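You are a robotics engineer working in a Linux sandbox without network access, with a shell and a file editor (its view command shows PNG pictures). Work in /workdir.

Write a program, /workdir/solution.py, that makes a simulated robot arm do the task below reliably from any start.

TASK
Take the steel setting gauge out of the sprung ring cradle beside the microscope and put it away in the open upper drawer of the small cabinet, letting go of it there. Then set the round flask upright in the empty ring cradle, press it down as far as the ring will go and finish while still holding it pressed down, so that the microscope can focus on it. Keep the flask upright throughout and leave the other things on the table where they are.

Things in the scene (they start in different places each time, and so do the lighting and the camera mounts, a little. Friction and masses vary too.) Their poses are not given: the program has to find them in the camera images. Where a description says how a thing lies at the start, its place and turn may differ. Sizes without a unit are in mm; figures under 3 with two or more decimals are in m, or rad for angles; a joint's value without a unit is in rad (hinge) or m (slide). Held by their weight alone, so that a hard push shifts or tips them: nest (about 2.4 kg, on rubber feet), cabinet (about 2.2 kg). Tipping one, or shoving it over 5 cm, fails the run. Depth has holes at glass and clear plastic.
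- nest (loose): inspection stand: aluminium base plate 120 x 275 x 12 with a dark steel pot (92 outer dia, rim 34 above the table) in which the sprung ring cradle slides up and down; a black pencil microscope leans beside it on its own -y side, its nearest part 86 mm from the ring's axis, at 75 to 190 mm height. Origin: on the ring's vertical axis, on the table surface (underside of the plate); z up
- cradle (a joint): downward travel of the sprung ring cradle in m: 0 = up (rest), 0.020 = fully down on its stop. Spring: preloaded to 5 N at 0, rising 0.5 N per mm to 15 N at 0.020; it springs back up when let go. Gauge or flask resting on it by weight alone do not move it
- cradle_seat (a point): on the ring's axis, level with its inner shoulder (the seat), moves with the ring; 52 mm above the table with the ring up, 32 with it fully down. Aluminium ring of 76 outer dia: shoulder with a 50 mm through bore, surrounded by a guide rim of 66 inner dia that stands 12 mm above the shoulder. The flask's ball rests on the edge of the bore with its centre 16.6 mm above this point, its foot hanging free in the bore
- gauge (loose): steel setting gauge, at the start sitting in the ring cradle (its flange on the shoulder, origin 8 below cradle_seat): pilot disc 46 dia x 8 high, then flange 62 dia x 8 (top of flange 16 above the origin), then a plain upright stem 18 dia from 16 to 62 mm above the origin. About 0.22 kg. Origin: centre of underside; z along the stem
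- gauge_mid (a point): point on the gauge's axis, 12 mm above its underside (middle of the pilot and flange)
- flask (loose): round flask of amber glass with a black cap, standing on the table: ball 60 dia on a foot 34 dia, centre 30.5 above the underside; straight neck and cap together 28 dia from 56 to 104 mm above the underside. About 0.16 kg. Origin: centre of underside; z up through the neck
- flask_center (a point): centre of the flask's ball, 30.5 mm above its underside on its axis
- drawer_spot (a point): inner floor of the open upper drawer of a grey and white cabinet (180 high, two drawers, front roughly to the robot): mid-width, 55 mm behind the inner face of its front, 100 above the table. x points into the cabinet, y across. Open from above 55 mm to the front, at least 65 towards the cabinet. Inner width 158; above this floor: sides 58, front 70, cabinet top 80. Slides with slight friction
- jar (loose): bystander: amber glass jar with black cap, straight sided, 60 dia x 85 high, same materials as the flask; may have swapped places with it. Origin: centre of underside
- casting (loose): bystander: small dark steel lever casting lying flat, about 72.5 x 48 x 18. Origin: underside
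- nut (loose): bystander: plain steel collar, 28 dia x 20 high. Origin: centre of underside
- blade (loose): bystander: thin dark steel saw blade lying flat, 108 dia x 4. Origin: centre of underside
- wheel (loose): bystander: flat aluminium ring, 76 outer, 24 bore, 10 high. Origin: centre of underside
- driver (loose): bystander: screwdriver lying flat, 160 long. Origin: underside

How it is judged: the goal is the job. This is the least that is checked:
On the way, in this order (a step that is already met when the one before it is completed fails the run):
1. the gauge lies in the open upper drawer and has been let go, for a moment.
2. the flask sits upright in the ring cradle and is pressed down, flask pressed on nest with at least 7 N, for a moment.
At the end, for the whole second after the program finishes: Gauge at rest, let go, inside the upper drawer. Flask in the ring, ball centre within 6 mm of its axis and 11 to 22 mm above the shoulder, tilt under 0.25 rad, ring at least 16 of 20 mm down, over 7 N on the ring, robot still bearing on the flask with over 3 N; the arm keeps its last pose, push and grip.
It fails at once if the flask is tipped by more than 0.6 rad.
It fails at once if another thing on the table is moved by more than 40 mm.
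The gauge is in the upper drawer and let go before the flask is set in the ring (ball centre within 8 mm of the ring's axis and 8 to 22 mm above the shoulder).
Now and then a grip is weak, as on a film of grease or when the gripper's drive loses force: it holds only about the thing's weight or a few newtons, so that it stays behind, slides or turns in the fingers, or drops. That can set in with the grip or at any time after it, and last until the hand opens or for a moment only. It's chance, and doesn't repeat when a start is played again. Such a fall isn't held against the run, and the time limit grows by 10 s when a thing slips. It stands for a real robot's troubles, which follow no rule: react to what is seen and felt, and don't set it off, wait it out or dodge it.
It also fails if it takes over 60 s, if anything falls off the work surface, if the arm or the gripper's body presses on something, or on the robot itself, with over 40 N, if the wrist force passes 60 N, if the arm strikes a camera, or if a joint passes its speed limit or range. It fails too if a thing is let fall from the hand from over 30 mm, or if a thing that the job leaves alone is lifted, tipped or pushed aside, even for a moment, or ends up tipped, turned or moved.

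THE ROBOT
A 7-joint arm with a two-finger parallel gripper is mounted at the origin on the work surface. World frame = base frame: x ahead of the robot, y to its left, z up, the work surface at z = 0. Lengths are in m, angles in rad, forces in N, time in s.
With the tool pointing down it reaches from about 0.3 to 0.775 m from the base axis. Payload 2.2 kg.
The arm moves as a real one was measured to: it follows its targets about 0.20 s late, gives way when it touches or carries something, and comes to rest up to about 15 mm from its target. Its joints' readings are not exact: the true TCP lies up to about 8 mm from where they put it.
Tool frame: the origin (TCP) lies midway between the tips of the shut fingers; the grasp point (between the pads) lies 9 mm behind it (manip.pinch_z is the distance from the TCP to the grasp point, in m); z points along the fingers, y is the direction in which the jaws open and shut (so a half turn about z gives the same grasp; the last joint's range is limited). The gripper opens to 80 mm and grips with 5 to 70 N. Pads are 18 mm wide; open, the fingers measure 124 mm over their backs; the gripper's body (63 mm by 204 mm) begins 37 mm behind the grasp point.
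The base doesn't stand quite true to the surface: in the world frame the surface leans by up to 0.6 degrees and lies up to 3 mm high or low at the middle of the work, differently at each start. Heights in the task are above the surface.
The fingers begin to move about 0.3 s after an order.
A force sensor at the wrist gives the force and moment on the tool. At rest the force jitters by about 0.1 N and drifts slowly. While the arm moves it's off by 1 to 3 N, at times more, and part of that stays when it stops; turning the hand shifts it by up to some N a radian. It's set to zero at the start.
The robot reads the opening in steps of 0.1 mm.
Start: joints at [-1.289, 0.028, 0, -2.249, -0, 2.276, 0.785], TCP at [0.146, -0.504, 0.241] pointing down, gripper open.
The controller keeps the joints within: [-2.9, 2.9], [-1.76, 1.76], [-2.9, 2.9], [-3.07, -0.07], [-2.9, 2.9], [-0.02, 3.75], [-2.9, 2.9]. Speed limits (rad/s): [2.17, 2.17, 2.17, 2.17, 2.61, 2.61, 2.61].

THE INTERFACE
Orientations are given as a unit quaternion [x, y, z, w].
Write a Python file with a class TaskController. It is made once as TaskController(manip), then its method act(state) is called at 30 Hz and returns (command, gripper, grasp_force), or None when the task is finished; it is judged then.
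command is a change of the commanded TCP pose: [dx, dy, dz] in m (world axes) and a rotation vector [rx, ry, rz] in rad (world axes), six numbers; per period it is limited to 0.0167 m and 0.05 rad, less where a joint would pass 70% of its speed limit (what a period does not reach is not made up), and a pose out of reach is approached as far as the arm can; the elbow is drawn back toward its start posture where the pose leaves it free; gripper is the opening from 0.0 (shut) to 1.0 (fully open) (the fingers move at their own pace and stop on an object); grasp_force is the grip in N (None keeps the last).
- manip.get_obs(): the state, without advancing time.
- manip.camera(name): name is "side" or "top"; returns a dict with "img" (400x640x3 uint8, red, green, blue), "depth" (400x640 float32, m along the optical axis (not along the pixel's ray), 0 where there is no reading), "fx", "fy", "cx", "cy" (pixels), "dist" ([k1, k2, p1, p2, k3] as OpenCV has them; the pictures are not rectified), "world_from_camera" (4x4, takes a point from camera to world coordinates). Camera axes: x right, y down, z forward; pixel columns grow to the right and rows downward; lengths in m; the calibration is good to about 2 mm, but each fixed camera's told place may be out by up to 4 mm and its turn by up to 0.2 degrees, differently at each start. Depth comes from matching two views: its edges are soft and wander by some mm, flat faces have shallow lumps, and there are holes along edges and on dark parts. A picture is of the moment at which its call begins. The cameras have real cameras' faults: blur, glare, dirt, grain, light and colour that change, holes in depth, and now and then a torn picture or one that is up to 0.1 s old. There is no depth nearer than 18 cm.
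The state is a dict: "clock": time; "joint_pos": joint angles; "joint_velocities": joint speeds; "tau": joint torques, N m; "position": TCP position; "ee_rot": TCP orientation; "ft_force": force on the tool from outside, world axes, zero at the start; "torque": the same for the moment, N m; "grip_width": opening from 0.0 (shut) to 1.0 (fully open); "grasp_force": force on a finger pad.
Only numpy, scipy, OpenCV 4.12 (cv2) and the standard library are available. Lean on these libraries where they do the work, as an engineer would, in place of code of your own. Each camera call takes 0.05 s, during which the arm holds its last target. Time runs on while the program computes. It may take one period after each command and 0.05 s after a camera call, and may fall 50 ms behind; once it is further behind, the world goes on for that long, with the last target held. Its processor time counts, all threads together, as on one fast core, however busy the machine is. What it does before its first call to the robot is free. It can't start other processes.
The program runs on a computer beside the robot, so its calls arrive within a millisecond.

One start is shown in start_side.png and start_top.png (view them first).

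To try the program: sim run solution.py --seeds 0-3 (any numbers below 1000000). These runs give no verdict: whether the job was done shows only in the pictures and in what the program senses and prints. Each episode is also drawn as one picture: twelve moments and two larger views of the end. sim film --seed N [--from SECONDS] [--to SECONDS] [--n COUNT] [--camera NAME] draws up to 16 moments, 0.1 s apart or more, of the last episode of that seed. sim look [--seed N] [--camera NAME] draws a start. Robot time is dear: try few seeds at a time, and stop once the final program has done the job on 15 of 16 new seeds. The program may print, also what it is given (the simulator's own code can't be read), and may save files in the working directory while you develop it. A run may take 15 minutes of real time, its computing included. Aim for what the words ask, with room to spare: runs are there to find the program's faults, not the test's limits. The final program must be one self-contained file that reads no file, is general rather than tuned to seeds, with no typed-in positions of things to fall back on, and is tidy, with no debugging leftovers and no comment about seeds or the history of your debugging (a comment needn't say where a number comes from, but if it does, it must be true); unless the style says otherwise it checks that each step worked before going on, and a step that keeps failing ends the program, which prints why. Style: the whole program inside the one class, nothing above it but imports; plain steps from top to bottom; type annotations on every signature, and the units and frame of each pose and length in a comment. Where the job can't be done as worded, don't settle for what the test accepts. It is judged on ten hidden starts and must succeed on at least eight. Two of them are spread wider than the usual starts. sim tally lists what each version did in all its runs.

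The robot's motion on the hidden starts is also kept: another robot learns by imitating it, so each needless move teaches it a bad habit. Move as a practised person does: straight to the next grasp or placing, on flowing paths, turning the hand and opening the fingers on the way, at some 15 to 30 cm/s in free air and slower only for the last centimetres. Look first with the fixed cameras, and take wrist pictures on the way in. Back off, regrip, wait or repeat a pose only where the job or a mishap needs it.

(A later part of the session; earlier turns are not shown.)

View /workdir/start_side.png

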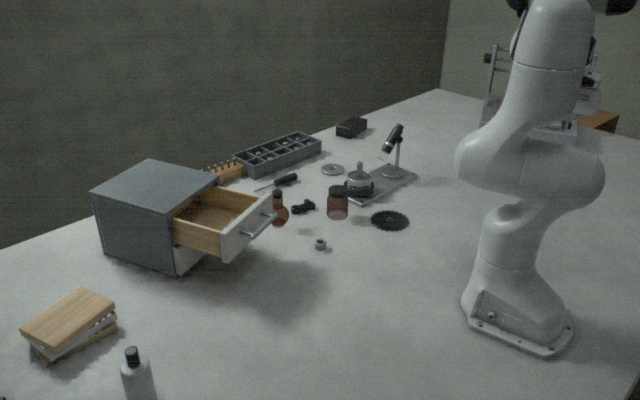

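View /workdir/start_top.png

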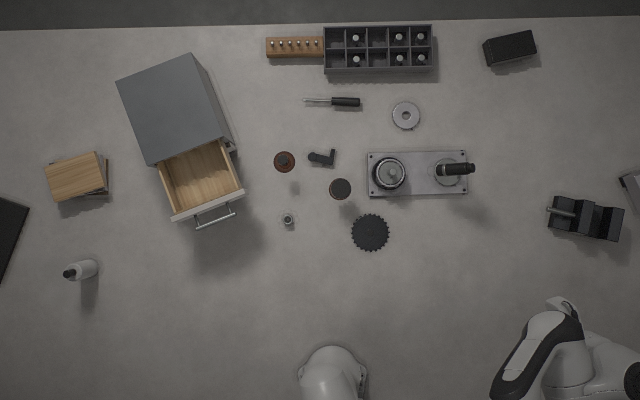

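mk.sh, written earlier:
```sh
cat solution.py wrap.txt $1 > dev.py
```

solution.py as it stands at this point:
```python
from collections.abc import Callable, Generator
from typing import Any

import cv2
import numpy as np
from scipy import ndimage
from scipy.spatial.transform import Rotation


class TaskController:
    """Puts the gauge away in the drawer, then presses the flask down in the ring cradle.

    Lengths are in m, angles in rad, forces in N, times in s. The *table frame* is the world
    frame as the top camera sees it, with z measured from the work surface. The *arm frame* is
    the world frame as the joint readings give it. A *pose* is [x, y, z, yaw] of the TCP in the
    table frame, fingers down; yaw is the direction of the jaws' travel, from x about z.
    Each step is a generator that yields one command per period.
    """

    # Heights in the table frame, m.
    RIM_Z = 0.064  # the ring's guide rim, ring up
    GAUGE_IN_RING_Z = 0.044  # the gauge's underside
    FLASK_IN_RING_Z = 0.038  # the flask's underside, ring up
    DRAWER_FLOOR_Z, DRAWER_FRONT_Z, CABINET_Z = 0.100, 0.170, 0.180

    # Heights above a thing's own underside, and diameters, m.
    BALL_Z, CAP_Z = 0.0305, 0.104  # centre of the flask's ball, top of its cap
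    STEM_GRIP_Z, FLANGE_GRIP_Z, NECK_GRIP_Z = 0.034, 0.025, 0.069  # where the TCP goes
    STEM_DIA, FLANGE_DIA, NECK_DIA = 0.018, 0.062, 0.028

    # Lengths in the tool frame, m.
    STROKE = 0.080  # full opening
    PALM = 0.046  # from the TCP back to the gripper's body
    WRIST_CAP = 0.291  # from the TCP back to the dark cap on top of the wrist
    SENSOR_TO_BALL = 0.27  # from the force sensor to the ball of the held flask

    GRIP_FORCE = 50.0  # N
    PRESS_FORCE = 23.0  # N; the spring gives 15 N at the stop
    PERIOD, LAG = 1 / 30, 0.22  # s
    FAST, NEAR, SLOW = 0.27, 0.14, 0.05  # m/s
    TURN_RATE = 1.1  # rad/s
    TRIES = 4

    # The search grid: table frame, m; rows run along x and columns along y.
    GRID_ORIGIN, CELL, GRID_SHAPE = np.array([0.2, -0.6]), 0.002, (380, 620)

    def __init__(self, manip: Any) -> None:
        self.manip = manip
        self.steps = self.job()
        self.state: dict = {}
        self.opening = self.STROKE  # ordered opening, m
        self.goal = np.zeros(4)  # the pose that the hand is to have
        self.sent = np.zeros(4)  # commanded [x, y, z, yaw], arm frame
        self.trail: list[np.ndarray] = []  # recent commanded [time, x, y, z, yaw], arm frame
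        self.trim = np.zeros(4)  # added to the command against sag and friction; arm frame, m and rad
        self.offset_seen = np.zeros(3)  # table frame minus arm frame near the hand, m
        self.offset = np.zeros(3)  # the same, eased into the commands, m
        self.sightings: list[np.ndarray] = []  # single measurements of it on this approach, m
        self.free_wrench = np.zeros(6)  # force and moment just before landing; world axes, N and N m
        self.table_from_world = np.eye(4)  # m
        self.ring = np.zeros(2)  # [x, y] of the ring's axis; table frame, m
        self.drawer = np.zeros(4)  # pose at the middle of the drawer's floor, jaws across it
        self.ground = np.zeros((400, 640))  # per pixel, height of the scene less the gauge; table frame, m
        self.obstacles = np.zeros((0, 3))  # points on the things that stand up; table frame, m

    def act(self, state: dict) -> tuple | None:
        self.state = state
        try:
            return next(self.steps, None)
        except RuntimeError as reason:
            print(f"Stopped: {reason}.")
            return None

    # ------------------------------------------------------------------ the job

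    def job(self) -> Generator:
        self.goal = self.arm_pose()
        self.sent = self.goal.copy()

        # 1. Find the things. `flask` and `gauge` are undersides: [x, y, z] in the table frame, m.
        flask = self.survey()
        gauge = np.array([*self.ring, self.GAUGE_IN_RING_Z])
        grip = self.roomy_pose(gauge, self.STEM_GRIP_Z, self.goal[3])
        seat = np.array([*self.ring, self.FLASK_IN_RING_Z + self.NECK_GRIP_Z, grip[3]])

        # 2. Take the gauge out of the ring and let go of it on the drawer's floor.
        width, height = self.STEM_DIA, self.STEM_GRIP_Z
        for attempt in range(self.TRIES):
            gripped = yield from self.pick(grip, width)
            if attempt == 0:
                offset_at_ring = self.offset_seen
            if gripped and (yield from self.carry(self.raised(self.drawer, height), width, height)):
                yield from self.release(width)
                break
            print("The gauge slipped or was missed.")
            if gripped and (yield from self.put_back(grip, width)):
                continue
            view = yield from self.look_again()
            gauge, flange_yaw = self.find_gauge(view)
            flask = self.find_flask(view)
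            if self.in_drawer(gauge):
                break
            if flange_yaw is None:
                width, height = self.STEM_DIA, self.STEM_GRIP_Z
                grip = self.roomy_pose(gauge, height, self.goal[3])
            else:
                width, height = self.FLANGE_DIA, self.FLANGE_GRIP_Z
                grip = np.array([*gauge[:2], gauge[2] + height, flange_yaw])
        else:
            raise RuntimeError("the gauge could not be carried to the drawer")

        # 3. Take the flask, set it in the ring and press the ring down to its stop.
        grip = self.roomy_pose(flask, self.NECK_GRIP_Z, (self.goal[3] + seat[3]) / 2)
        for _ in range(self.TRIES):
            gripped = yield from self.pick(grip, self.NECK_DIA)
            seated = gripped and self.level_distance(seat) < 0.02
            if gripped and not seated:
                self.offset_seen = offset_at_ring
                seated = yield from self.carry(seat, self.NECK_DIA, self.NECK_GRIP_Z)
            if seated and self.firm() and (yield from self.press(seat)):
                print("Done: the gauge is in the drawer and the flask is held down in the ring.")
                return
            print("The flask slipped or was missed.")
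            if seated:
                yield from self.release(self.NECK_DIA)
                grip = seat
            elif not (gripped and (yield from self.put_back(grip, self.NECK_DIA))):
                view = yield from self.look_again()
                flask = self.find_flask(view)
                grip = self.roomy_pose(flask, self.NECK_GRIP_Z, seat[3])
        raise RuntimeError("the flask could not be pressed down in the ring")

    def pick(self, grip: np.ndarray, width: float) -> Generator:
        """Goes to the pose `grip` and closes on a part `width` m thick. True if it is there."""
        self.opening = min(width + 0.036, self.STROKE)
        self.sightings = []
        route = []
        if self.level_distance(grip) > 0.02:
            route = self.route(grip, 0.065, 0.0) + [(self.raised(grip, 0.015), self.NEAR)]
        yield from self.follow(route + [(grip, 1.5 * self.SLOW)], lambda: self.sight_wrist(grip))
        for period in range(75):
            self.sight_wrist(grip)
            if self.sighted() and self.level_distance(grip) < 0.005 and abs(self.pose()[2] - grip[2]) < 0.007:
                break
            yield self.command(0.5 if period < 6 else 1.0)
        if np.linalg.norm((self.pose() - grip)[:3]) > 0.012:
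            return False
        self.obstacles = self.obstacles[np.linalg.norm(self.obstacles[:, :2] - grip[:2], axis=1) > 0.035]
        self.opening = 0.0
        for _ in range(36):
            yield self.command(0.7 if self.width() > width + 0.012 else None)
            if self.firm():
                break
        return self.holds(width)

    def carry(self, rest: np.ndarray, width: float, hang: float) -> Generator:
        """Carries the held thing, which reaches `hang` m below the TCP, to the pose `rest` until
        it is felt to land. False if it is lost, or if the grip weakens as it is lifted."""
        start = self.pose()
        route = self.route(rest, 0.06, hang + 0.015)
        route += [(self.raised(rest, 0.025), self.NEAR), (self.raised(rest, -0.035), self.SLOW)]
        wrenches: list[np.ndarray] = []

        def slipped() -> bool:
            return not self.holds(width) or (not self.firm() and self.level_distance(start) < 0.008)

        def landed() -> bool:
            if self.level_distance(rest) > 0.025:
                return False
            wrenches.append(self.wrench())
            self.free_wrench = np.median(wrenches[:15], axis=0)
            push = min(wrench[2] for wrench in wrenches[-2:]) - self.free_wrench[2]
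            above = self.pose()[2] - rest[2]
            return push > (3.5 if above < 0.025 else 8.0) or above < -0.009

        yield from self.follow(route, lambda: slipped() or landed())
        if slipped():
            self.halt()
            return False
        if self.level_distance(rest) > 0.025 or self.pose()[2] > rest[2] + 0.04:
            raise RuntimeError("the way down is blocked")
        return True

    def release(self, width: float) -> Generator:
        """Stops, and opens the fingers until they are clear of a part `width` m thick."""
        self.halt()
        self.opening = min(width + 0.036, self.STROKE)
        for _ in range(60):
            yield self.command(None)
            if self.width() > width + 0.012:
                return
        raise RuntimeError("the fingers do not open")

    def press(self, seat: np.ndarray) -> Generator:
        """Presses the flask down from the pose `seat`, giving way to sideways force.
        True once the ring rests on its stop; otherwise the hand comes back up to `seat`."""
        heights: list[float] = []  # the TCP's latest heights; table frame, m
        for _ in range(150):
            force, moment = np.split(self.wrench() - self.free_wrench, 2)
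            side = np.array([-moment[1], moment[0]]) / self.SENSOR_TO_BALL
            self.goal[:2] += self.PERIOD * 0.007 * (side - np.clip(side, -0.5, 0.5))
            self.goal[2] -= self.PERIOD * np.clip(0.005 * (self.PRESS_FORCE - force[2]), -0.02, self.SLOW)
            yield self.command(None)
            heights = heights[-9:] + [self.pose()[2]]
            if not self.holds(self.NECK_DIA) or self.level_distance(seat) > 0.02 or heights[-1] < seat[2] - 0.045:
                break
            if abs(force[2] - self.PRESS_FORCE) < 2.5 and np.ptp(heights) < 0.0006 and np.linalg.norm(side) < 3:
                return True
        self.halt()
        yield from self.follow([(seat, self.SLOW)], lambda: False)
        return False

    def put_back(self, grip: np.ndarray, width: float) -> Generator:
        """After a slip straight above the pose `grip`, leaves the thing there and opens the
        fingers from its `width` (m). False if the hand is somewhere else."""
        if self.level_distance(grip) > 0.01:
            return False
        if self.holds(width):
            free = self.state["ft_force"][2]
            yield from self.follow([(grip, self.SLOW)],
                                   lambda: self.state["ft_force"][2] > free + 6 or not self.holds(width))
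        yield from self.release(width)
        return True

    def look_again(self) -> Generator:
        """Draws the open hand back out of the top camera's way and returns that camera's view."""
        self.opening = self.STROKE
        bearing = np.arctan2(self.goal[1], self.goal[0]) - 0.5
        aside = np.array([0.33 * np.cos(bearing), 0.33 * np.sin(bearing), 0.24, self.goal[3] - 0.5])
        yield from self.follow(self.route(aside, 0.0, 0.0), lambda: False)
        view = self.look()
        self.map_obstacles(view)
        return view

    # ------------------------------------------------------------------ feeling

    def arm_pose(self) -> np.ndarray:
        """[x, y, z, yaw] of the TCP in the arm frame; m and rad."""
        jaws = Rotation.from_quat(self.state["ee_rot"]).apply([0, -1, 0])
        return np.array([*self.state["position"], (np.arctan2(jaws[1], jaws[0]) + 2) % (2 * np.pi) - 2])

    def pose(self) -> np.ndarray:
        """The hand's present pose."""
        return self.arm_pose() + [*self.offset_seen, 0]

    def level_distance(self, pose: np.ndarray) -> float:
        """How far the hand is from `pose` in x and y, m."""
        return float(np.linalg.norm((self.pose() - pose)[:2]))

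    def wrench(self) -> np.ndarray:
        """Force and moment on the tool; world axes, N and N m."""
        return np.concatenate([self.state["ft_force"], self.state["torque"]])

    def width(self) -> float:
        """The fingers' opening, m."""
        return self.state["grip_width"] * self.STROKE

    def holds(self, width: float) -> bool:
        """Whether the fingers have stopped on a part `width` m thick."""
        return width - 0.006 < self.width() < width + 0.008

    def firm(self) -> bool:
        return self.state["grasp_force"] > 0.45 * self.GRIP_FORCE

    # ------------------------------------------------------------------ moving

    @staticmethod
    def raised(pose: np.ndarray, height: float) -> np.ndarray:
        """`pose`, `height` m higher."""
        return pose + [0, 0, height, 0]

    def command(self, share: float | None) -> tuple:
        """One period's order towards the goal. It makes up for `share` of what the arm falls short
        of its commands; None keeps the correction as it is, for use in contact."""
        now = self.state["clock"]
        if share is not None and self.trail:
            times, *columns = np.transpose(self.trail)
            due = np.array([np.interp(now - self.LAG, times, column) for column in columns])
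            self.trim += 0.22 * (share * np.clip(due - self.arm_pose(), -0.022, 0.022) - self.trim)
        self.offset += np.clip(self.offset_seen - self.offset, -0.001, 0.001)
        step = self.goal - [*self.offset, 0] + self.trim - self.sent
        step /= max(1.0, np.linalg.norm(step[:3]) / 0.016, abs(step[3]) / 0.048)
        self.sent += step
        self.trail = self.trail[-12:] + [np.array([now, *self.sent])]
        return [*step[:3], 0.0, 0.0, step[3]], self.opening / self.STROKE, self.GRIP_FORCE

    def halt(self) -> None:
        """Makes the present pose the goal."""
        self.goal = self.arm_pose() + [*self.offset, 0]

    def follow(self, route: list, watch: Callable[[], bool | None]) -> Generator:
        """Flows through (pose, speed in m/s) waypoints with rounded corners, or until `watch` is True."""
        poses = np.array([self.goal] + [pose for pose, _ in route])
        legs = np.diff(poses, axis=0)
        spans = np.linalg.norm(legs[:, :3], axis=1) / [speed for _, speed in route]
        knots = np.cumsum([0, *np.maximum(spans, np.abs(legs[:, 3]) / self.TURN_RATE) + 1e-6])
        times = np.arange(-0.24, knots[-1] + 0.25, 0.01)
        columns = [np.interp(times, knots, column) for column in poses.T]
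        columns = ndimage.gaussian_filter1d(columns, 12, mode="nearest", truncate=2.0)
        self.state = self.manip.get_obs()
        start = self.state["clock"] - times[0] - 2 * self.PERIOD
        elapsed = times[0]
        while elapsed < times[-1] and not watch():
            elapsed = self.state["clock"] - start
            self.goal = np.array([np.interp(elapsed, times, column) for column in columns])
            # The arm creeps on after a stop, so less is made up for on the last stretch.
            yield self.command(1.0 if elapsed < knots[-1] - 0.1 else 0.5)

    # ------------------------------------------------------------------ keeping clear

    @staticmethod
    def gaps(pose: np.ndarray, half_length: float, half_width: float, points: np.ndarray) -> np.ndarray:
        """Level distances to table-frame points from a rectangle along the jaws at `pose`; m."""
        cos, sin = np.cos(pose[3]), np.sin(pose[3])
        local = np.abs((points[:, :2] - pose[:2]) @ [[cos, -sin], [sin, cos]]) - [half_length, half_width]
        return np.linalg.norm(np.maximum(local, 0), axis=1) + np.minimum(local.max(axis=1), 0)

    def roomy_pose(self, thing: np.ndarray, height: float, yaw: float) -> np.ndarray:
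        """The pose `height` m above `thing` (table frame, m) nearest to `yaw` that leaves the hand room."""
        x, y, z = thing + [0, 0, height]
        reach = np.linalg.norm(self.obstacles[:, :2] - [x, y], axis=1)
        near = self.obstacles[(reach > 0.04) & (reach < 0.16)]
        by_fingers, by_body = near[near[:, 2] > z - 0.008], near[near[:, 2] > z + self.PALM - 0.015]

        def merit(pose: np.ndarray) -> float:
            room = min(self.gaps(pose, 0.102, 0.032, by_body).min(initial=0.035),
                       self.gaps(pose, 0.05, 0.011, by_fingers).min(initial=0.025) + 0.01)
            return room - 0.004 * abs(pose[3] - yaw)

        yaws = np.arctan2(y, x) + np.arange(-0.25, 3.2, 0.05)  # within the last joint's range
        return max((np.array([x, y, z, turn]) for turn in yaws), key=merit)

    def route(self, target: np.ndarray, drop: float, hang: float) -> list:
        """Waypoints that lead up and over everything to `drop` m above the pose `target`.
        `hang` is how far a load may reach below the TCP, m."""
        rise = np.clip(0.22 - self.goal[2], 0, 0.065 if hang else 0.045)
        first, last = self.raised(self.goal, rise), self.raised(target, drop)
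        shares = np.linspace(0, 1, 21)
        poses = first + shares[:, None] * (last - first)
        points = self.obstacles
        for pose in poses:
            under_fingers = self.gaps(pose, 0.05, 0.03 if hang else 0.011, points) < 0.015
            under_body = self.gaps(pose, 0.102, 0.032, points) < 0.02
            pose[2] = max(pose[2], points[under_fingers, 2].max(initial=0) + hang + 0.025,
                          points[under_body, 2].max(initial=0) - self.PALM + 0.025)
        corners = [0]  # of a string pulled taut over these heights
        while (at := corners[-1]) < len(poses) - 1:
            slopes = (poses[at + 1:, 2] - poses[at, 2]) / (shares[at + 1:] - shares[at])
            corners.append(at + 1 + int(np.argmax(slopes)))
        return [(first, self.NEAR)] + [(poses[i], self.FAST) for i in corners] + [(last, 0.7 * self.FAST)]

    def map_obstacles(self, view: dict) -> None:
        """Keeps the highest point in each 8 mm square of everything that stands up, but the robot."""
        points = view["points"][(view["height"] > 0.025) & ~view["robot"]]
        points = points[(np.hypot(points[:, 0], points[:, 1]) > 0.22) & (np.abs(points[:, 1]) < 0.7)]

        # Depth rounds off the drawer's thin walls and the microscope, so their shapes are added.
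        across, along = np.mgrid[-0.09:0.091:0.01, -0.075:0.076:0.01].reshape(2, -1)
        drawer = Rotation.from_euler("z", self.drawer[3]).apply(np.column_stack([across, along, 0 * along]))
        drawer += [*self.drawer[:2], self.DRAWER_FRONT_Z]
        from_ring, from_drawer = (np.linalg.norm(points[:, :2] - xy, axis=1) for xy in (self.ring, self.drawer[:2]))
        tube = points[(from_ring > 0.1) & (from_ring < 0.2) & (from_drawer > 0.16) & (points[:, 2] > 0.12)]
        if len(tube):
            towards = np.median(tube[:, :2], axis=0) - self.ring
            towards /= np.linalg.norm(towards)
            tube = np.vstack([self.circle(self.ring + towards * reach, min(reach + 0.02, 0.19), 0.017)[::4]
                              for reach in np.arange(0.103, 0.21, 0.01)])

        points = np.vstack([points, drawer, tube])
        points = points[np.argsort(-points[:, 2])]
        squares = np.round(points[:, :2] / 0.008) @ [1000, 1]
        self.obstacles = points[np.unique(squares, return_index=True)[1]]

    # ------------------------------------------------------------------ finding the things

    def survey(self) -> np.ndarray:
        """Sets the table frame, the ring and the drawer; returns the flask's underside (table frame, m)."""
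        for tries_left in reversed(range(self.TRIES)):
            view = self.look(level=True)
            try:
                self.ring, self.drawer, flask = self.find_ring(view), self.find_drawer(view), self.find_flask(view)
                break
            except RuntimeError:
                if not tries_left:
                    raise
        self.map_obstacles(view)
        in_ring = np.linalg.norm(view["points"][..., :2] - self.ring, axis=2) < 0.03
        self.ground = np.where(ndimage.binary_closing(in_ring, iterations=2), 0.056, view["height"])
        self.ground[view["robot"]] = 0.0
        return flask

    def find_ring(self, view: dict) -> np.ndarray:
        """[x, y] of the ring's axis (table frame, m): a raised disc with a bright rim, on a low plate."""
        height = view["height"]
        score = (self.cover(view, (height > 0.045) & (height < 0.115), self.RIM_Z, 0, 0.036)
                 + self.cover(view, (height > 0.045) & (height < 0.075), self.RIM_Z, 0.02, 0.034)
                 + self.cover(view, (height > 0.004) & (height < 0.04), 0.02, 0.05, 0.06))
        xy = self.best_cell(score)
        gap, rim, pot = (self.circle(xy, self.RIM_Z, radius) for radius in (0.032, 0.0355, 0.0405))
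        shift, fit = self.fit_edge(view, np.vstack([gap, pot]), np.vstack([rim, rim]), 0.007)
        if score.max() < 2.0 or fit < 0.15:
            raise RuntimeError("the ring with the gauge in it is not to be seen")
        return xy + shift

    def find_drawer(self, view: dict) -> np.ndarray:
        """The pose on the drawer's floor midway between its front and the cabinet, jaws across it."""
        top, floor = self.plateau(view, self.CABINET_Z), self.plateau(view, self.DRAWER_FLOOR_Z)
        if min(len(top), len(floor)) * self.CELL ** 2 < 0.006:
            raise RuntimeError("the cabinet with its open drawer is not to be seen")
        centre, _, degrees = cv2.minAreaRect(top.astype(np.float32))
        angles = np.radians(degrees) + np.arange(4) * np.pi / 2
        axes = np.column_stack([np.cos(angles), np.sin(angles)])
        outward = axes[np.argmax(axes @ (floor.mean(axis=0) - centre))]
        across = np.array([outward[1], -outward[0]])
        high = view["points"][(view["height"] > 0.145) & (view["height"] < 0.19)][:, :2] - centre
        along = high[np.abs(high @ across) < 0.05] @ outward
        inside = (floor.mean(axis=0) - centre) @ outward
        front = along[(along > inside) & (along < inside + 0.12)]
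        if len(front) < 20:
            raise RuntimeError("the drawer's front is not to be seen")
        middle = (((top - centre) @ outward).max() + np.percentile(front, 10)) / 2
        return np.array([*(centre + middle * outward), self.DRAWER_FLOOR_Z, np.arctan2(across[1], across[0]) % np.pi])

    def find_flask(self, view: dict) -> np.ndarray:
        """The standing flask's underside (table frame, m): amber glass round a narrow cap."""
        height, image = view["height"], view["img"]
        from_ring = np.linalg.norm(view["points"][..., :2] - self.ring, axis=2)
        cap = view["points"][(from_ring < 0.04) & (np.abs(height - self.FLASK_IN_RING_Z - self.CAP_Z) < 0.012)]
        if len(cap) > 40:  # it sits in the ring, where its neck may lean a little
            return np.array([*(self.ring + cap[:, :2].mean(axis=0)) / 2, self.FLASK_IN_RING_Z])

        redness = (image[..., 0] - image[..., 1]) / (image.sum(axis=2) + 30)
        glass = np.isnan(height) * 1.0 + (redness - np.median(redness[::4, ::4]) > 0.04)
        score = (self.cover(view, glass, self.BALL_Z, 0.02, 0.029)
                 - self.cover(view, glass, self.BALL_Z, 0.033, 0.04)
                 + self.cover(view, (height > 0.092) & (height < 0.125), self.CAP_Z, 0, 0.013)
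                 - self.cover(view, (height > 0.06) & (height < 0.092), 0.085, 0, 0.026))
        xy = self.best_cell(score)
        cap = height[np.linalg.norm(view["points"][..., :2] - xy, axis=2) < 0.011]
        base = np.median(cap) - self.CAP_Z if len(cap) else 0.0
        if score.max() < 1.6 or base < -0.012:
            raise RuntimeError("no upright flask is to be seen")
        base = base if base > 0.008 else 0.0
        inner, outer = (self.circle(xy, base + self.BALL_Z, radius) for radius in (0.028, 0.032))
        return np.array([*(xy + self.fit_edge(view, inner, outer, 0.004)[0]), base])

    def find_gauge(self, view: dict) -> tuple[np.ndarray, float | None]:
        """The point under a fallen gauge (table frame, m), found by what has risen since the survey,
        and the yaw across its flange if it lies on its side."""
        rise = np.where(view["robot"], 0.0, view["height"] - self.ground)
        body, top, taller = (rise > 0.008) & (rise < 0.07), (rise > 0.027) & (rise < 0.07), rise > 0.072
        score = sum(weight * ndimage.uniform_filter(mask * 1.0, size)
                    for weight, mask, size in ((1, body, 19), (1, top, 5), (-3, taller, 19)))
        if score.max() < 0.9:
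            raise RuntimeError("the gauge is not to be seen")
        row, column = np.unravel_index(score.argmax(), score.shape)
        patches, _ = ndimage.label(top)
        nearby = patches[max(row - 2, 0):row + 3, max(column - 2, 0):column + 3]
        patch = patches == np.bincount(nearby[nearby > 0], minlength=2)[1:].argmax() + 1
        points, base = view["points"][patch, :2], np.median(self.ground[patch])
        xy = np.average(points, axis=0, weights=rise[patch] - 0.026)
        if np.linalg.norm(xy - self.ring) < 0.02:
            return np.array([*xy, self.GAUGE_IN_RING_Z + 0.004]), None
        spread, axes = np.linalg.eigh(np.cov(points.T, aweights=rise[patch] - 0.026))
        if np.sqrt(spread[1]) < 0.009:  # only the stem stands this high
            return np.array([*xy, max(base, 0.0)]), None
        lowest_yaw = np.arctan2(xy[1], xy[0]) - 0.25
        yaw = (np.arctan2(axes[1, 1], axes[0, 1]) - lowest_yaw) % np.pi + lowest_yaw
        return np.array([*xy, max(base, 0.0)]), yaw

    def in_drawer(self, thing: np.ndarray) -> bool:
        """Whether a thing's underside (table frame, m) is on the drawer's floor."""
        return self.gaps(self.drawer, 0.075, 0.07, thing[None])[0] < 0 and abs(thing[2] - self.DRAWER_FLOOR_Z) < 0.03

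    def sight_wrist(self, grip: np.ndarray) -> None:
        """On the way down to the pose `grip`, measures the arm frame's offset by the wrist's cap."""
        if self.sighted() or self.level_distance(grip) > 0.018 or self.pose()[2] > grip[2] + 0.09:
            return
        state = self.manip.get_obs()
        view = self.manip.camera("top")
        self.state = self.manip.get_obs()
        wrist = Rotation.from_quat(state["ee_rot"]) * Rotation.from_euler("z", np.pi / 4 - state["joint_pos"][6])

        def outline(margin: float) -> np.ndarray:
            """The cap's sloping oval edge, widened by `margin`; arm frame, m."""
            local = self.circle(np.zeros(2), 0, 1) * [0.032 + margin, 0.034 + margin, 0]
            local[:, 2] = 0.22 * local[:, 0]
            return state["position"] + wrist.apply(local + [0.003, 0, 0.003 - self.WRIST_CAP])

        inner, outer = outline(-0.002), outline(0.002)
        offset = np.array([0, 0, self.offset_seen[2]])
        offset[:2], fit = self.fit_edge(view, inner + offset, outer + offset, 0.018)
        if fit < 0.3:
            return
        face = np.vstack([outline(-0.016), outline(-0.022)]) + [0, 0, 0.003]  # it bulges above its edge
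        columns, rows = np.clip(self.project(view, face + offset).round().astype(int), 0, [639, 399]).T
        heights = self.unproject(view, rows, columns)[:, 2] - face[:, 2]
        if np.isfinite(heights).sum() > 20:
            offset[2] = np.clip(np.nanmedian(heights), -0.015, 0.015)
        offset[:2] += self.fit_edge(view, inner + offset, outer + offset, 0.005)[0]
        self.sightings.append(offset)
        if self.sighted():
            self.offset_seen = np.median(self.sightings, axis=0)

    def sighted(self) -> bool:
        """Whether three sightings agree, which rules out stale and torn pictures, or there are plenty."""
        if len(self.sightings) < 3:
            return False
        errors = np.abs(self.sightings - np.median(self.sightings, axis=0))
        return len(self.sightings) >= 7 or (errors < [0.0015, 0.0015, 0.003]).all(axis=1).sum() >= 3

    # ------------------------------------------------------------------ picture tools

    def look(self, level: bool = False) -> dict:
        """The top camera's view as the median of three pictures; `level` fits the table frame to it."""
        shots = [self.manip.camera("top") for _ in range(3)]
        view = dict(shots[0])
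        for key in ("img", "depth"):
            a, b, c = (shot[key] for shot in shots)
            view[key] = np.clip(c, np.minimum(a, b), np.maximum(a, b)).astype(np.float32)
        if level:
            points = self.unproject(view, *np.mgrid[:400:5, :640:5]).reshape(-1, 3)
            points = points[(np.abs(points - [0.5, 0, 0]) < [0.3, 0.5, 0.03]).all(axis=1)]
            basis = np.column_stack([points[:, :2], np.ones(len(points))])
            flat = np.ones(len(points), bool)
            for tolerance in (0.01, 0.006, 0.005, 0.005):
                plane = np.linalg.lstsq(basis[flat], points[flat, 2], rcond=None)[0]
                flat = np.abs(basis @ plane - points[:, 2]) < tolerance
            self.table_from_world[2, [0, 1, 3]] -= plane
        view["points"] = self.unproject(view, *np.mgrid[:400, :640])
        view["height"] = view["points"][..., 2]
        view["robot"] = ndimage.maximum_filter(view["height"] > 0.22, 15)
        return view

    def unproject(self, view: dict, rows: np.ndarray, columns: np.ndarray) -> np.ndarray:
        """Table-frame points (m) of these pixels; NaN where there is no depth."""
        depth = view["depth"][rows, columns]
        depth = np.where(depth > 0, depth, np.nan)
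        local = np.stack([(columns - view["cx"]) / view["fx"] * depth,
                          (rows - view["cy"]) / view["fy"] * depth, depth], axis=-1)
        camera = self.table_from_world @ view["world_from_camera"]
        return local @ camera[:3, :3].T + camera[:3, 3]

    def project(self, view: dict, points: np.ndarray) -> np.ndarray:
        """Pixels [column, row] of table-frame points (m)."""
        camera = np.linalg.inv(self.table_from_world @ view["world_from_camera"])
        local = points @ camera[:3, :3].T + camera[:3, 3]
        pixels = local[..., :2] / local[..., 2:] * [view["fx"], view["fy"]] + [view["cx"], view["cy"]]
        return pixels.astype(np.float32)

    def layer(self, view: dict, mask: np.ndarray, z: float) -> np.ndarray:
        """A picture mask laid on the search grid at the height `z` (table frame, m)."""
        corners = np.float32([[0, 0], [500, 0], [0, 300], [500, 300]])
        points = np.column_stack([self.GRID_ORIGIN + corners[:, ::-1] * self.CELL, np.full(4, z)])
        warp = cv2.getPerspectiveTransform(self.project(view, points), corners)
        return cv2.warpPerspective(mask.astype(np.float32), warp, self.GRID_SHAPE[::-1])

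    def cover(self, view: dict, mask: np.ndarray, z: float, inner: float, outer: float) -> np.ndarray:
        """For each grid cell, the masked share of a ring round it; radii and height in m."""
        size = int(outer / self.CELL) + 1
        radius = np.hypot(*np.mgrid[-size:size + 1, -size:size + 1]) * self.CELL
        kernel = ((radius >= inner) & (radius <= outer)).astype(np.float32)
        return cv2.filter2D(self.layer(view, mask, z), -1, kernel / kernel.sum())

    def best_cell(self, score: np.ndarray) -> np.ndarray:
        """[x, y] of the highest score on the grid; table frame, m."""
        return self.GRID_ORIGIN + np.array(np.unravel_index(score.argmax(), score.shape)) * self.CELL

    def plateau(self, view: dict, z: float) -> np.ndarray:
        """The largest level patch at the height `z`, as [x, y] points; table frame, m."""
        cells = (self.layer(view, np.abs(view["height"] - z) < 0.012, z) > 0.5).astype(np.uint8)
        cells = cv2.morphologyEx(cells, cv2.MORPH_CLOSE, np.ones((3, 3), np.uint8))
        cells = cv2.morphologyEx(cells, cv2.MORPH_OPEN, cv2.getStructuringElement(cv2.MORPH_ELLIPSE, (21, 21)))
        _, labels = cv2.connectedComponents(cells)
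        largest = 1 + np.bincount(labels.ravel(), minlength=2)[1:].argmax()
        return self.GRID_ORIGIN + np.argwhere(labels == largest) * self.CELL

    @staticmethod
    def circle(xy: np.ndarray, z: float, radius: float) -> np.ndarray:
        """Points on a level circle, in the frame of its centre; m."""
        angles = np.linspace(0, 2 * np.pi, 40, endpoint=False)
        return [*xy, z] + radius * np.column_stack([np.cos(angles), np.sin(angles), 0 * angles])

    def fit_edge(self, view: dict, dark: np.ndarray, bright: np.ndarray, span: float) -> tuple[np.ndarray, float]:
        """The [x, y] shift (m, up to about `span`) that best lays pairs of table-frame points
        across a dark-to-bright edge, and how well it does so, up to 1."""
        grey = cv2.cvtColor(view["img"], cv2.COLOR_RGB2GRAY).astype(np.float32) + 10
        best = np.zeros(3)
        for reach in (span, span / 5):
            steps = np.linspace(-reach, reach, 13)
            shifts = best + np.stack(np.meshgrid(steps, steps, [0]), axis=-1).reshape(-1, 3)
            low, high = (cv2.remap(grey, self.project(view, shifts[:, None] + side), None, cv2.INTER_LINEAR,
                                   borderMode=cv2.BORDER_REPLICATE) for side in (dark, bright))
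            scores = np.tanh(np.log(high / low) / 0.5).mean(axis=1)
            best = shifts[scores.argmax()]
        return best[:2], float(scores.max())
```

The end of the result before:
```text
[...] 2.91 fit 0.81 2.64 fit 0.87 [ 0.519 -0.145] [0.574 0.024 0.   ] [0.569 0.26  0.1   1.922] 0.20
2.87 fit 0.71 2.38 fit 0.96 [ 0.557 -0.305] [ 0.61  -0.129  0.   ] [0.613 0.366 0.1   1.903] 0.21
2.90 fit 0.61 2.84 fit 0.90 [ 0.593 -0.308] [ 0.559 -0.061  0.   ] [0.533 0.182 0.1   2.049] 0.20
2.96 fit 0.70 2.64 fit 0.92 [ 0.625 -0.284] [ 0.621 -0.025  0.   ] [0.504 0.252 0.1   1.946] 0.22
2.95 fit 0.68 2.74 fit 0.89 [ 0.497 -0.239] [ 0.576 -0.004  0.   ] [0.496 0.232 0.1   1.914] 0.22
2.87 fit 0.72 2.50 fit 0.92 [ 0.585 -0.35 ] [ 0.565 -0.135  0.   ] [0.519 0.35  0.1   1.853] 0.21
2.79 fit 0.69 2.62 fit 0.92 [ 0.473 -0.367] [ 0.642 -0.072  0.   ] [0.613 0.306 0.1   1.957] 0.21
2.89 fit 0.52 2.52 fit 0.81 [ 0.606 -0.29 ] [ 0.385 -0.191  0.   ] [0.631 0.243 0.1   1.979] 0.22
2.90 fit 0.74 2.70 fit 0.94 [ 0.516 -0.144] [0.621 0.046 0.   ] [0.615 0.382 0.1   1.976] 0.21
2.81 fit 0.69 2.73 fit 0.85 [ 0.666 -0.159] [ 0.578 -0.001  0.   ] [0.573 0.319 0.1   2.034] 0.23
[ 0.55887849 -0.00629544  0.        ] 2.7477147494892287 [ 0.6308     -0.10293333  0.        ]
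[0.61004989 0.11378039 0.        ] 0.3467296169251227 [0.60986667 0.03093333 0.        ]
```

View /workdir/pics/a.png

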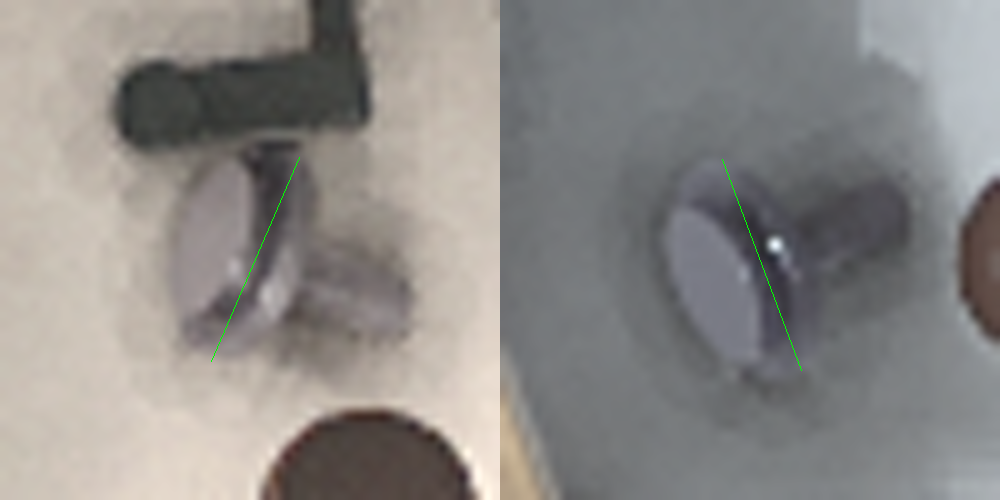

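```bash
cd /workdir; python3 - <<'E'
s=open('solution.py').read()
def rep(a,b):
    global s
    assert a in s,a
    s=s.replace(a,b)
rep("""        yield from self.follow(route + [(grip, 1.5 * self.SLOW)], lambda: self.sight_wrist(grip))
        for period in range(75):
            self.sight_wrist(grip)
""","""
        def blocked() -> bool:
            self.sight_wrist(grip)
            return self.level_distance(grip) < 0.03 and self.state["ft_force"][2] > 10

        yield from self.follow(route + [(grip, 1.5 * self.SLOW)], blocked)
        for period in range(75):
            if blocked():
                self.halt()
                return False
""")
rep("watch: Callable[[], bool | None]","watch: Callable[[], bool]")
open('solution.py','w').write(s)
E
sh mk.sh drop.txt; sim run dev.py --seeds 4,5,7,9
```

```text
seed 4: ran (24.62 s, 0.26 s of it while the program computed)
  peaks (forces smoothed over 0.04 s; joint_speed as a share of its limit): {'wrist_N': 22.95, 'joint_speed': 0.41}
  printed:
    3.91 pick True [ 532.9 -221.8   78.   305.7] err [ 0.1 -0.6 -2.7  5.9] w 17.0 gf 50 sight [-6.4 -1.4 -3.5] [-6.4 -1.3 -2.3] [-6.3 -1.4 -2.9]
    5.51 WEAK [541.1 -25.9 191.6 866.1]
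    5.61 carry False [  -24.9  -356.7    65.6 -1036. ]
    The gauge slipped or was missed.
    11.36 pick True [ 555.3  -12.7   25.  2774.1] err [ 0.3 -0.4 -1.3  0.7] w 59.4 gf 50 sight [-5.7 -2.1 -0.3] [-5.6 -2.2 -0.7] [-5.9 -2.4  0.7]
    15.03 carry True [ 3.2  2.1 -1.5 -4.4]
    19.46 pick True [ 630.8 -102.9   69.  1138.2] err [ 1.1  0.8 -3.1 -4. ] w 26.9 gf 50 sight [-6.8  4.8 -0.5] [-5.7 -1.6 -1.4] [-5.8 -2.  -0.4] [-5.7 -2.1 -0.8]
    21.69 carry True [-4.5  3.5  6.8 -0.8]
    23.23 press True [  1.6  -0.5 -26.6 -11. ]
    Done: the gauge is in the drawer and the flask is held down in the ring.
    23.23 END pose [ 534.6 -222.3   80.4  294.7] F [-1.7  1.3 21.5] w 26.9 gf 50
    /workdir/logs/2382182232.pk
seed 5: ran (25.94 s, 0.19 s of it while the program computed)
  peaks (forces smoothed over 0.04 s; joint_speed as a share of its limit): {'wrist_N': 23.34, 'joint_speed': 0.38}
  printed:
    3.99 pick True [ 518.7 -145.3   78.   276.9] err [ 0.4 -0.7 -3.6  2. ] w 17.0 gf 50 sight [-4.5  1.1  2.6] [-4.5  0.9  1.9] [-5.9  0.7  3.5]
    4.62 WEAK [ 524.  -146.4  105.5  269.3]
    4.66 carry False [  -43.6  -408.9   -23.1 -1639.1]
    The gauge slipped or was missed.
    7.51 pick True [ 518.7 -145.3   78.   276.9] err [-0.1  0.6 -0.2 -2.7] w 17.0 gf 50 sight [-4.5  1.2  2.6] [-4.6  1.2  3.3] [-4.6  1.4  3.1]
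    8.84 WEAK [533.6 -20.5 192.6 742.2]
    8.94 carry False [  -34.6  -259.6    67.4 -1067.9]
    The gauge slipped or was missed.
    14.09 pick True [ 535.8   38.2   34.  1271.1] err [-0.1 -0.7 -2.5 11.1] w 17.0 gf 50 sight [-4.2 -1.2  2.9] [-6.6 -2.  15. ] [-3.9 -1.4  0.8] [-3.7 -1.   1.1]
    17.29 carry True [ 3.   1.1 -1.2  7.2]
    20.88 pick True [ 605.7   38.8   69.  1114. ] err [-0.7  0.8 -0.6 -5.4] w 26.9 gf 50 sight [-4.2 -0.9  1.7] [-4.  -1.   1.8] [-4.2 -1.2  1.1]
    23.07 carry True [-5.5  4.4  9.  -1.3]
    24.54 press True [  1.2   1.4 -23.2 -10.5]
    Done: the gauge is in the drawer and the flask is held down in the ring.
    24.54 END pose [ 519.9 -143.9   83.8  266.4] F [-1.8  0.9 20.7] w 26.9 gf 50
    /workdir/logs/2385678986.pk
seed 7: ran (27.5 s, 0.28 s of it while the program computed)
  peaks (forces smoothed over 0.04 s; joint_speed as a share of its limit): {'wrist_N': 21.67, 'joint_speed': 0.45}
  printed:
    4.04 pick True [ 625.3 -283.7   78.   274.1] err [-0.2 -1.3 -2.4  7.1] w 17.0 gf 50 sight [-4.8 -2.1  3.9] [-4.4 -1.8  4.1] [-3.7 -2.   2.3]
    5.91 WEAK [ 564.   -25.9  208.9 1076.9]
    6.01 carry False [  56.1 -253.2   82.3 -782.7]
    The gauge slipped or was missed.
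    9.92 pick False [498.2  -9.4  25.   56.5] err [  2.2  -1.6  -0.5 -11. ] w 80.0 gf 6 sight [-4.5 -2.7  2.8] [-4.4 -2.8  1. ] [-4.3 -3.   1.2]
    The gauge slipped or was missed.
    14.85 pick True [497.3 -10.5  25.  -23.9] err [ 2.4 -0.1  0.1  1.4] w 60.1 gf 50 sight [-4.4 -2.7  2.8] [-4.2 -2.8  1.5] [-4.5 -2.7  1.6]
    18.55 carry True [1.7 1.2 2.5 5. ]
    22.37 pick True [ 621.5  -24.9   69.  1109.9] err [ 2.3  0.9 -2.8 -6.9] w 26.9 gf 50 sight [-4.3 -2.1  0.4] [-4.2 -2.4  0.1] [-3.7 -2.2  0. ]
    23.67 WEAK [ 610.2 -148.8  157.2  745.1]
    25.00 carry True [  1.2  -3.3   4.5 -14. ]
    26.10 press True [ -0.3  -3.3 -15.8  -2.6]
    Done: the gauge is in the drawer and the flask is held down in the ring.
    26.10 END pose [ 625.  -287.    91.2  271.5] F [-1.5 -0.1 21.3] w 26.9 gf 50
    /workdir/logs/2386784885.pk
seed 9: ran (23.92 s, 0.24 s of it while the program computed)
  peaks (forces smoothed over 0.04 s; joint_speed as a share of its limit): {'wrist_N': 21.14, 'joint_speed': 0.42}
  printed:
    3.83 pick True [ 585.3 -349.5   78.   261.7] err [-0.3 -0.8 -3.  -0.4] w 17.0 gf 50 sight [ 0.6  3.6 -0.8] [ 0.6  3.4 -1.6] [ 1.2  3.4 -0.8]
    5.93 WEAK [ 552.   -20.   206.6 1015.9]
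    6.03 carry False [  32.  -341.6   77.6 -787.2]
    The gauge slipped or was missed.
    10.84 pick True [ 558.6   36.7   32.6 1886.2] err [ 1.5 -0.9 -4.   6.3] w 60.5 gf 50 sight [ 1.6 -0.4  3.7] [ 1.7 -0.4  4.1] [ 1.9 -0.3  3.4]
    14.21 carry True [ 3.2  2.5  2.6 -2.1]
    18.69 pick True [ 564.9 -135.1   69.  1065.3] err [ 0.4  1.1 -3.4 -8.8] w 26.9 gf 50 sight [ 1.7  1.6 -0.2] [1.4 2.1 1.5] [1.4 1.  0.7]
    21.29 carry True [  1.5  -0.8  -4.8 -13.7]
    22.52 press True [  0.    0.  -25.2  -0.7]
    Done: the gauge is in the drawer and the flask is held down in the ring.
    22.52 END pose [ 585.3 -349.5   81.8  261. ] F [-1.1  1.  19.9] w 26.9 gf 50
    /workdir/logs/2377962283.pk
seed 4 drawn, picture: /workdir/pics/film_32_4.png
seed 5 drawn, picture: /workdir/pics/film_32_5.png
seed 7 drawn, picture: /workdir/pics/film_32_7.png
seed 9 drawn, picture: /workdir/pics/film_32_9.png
4 run
```

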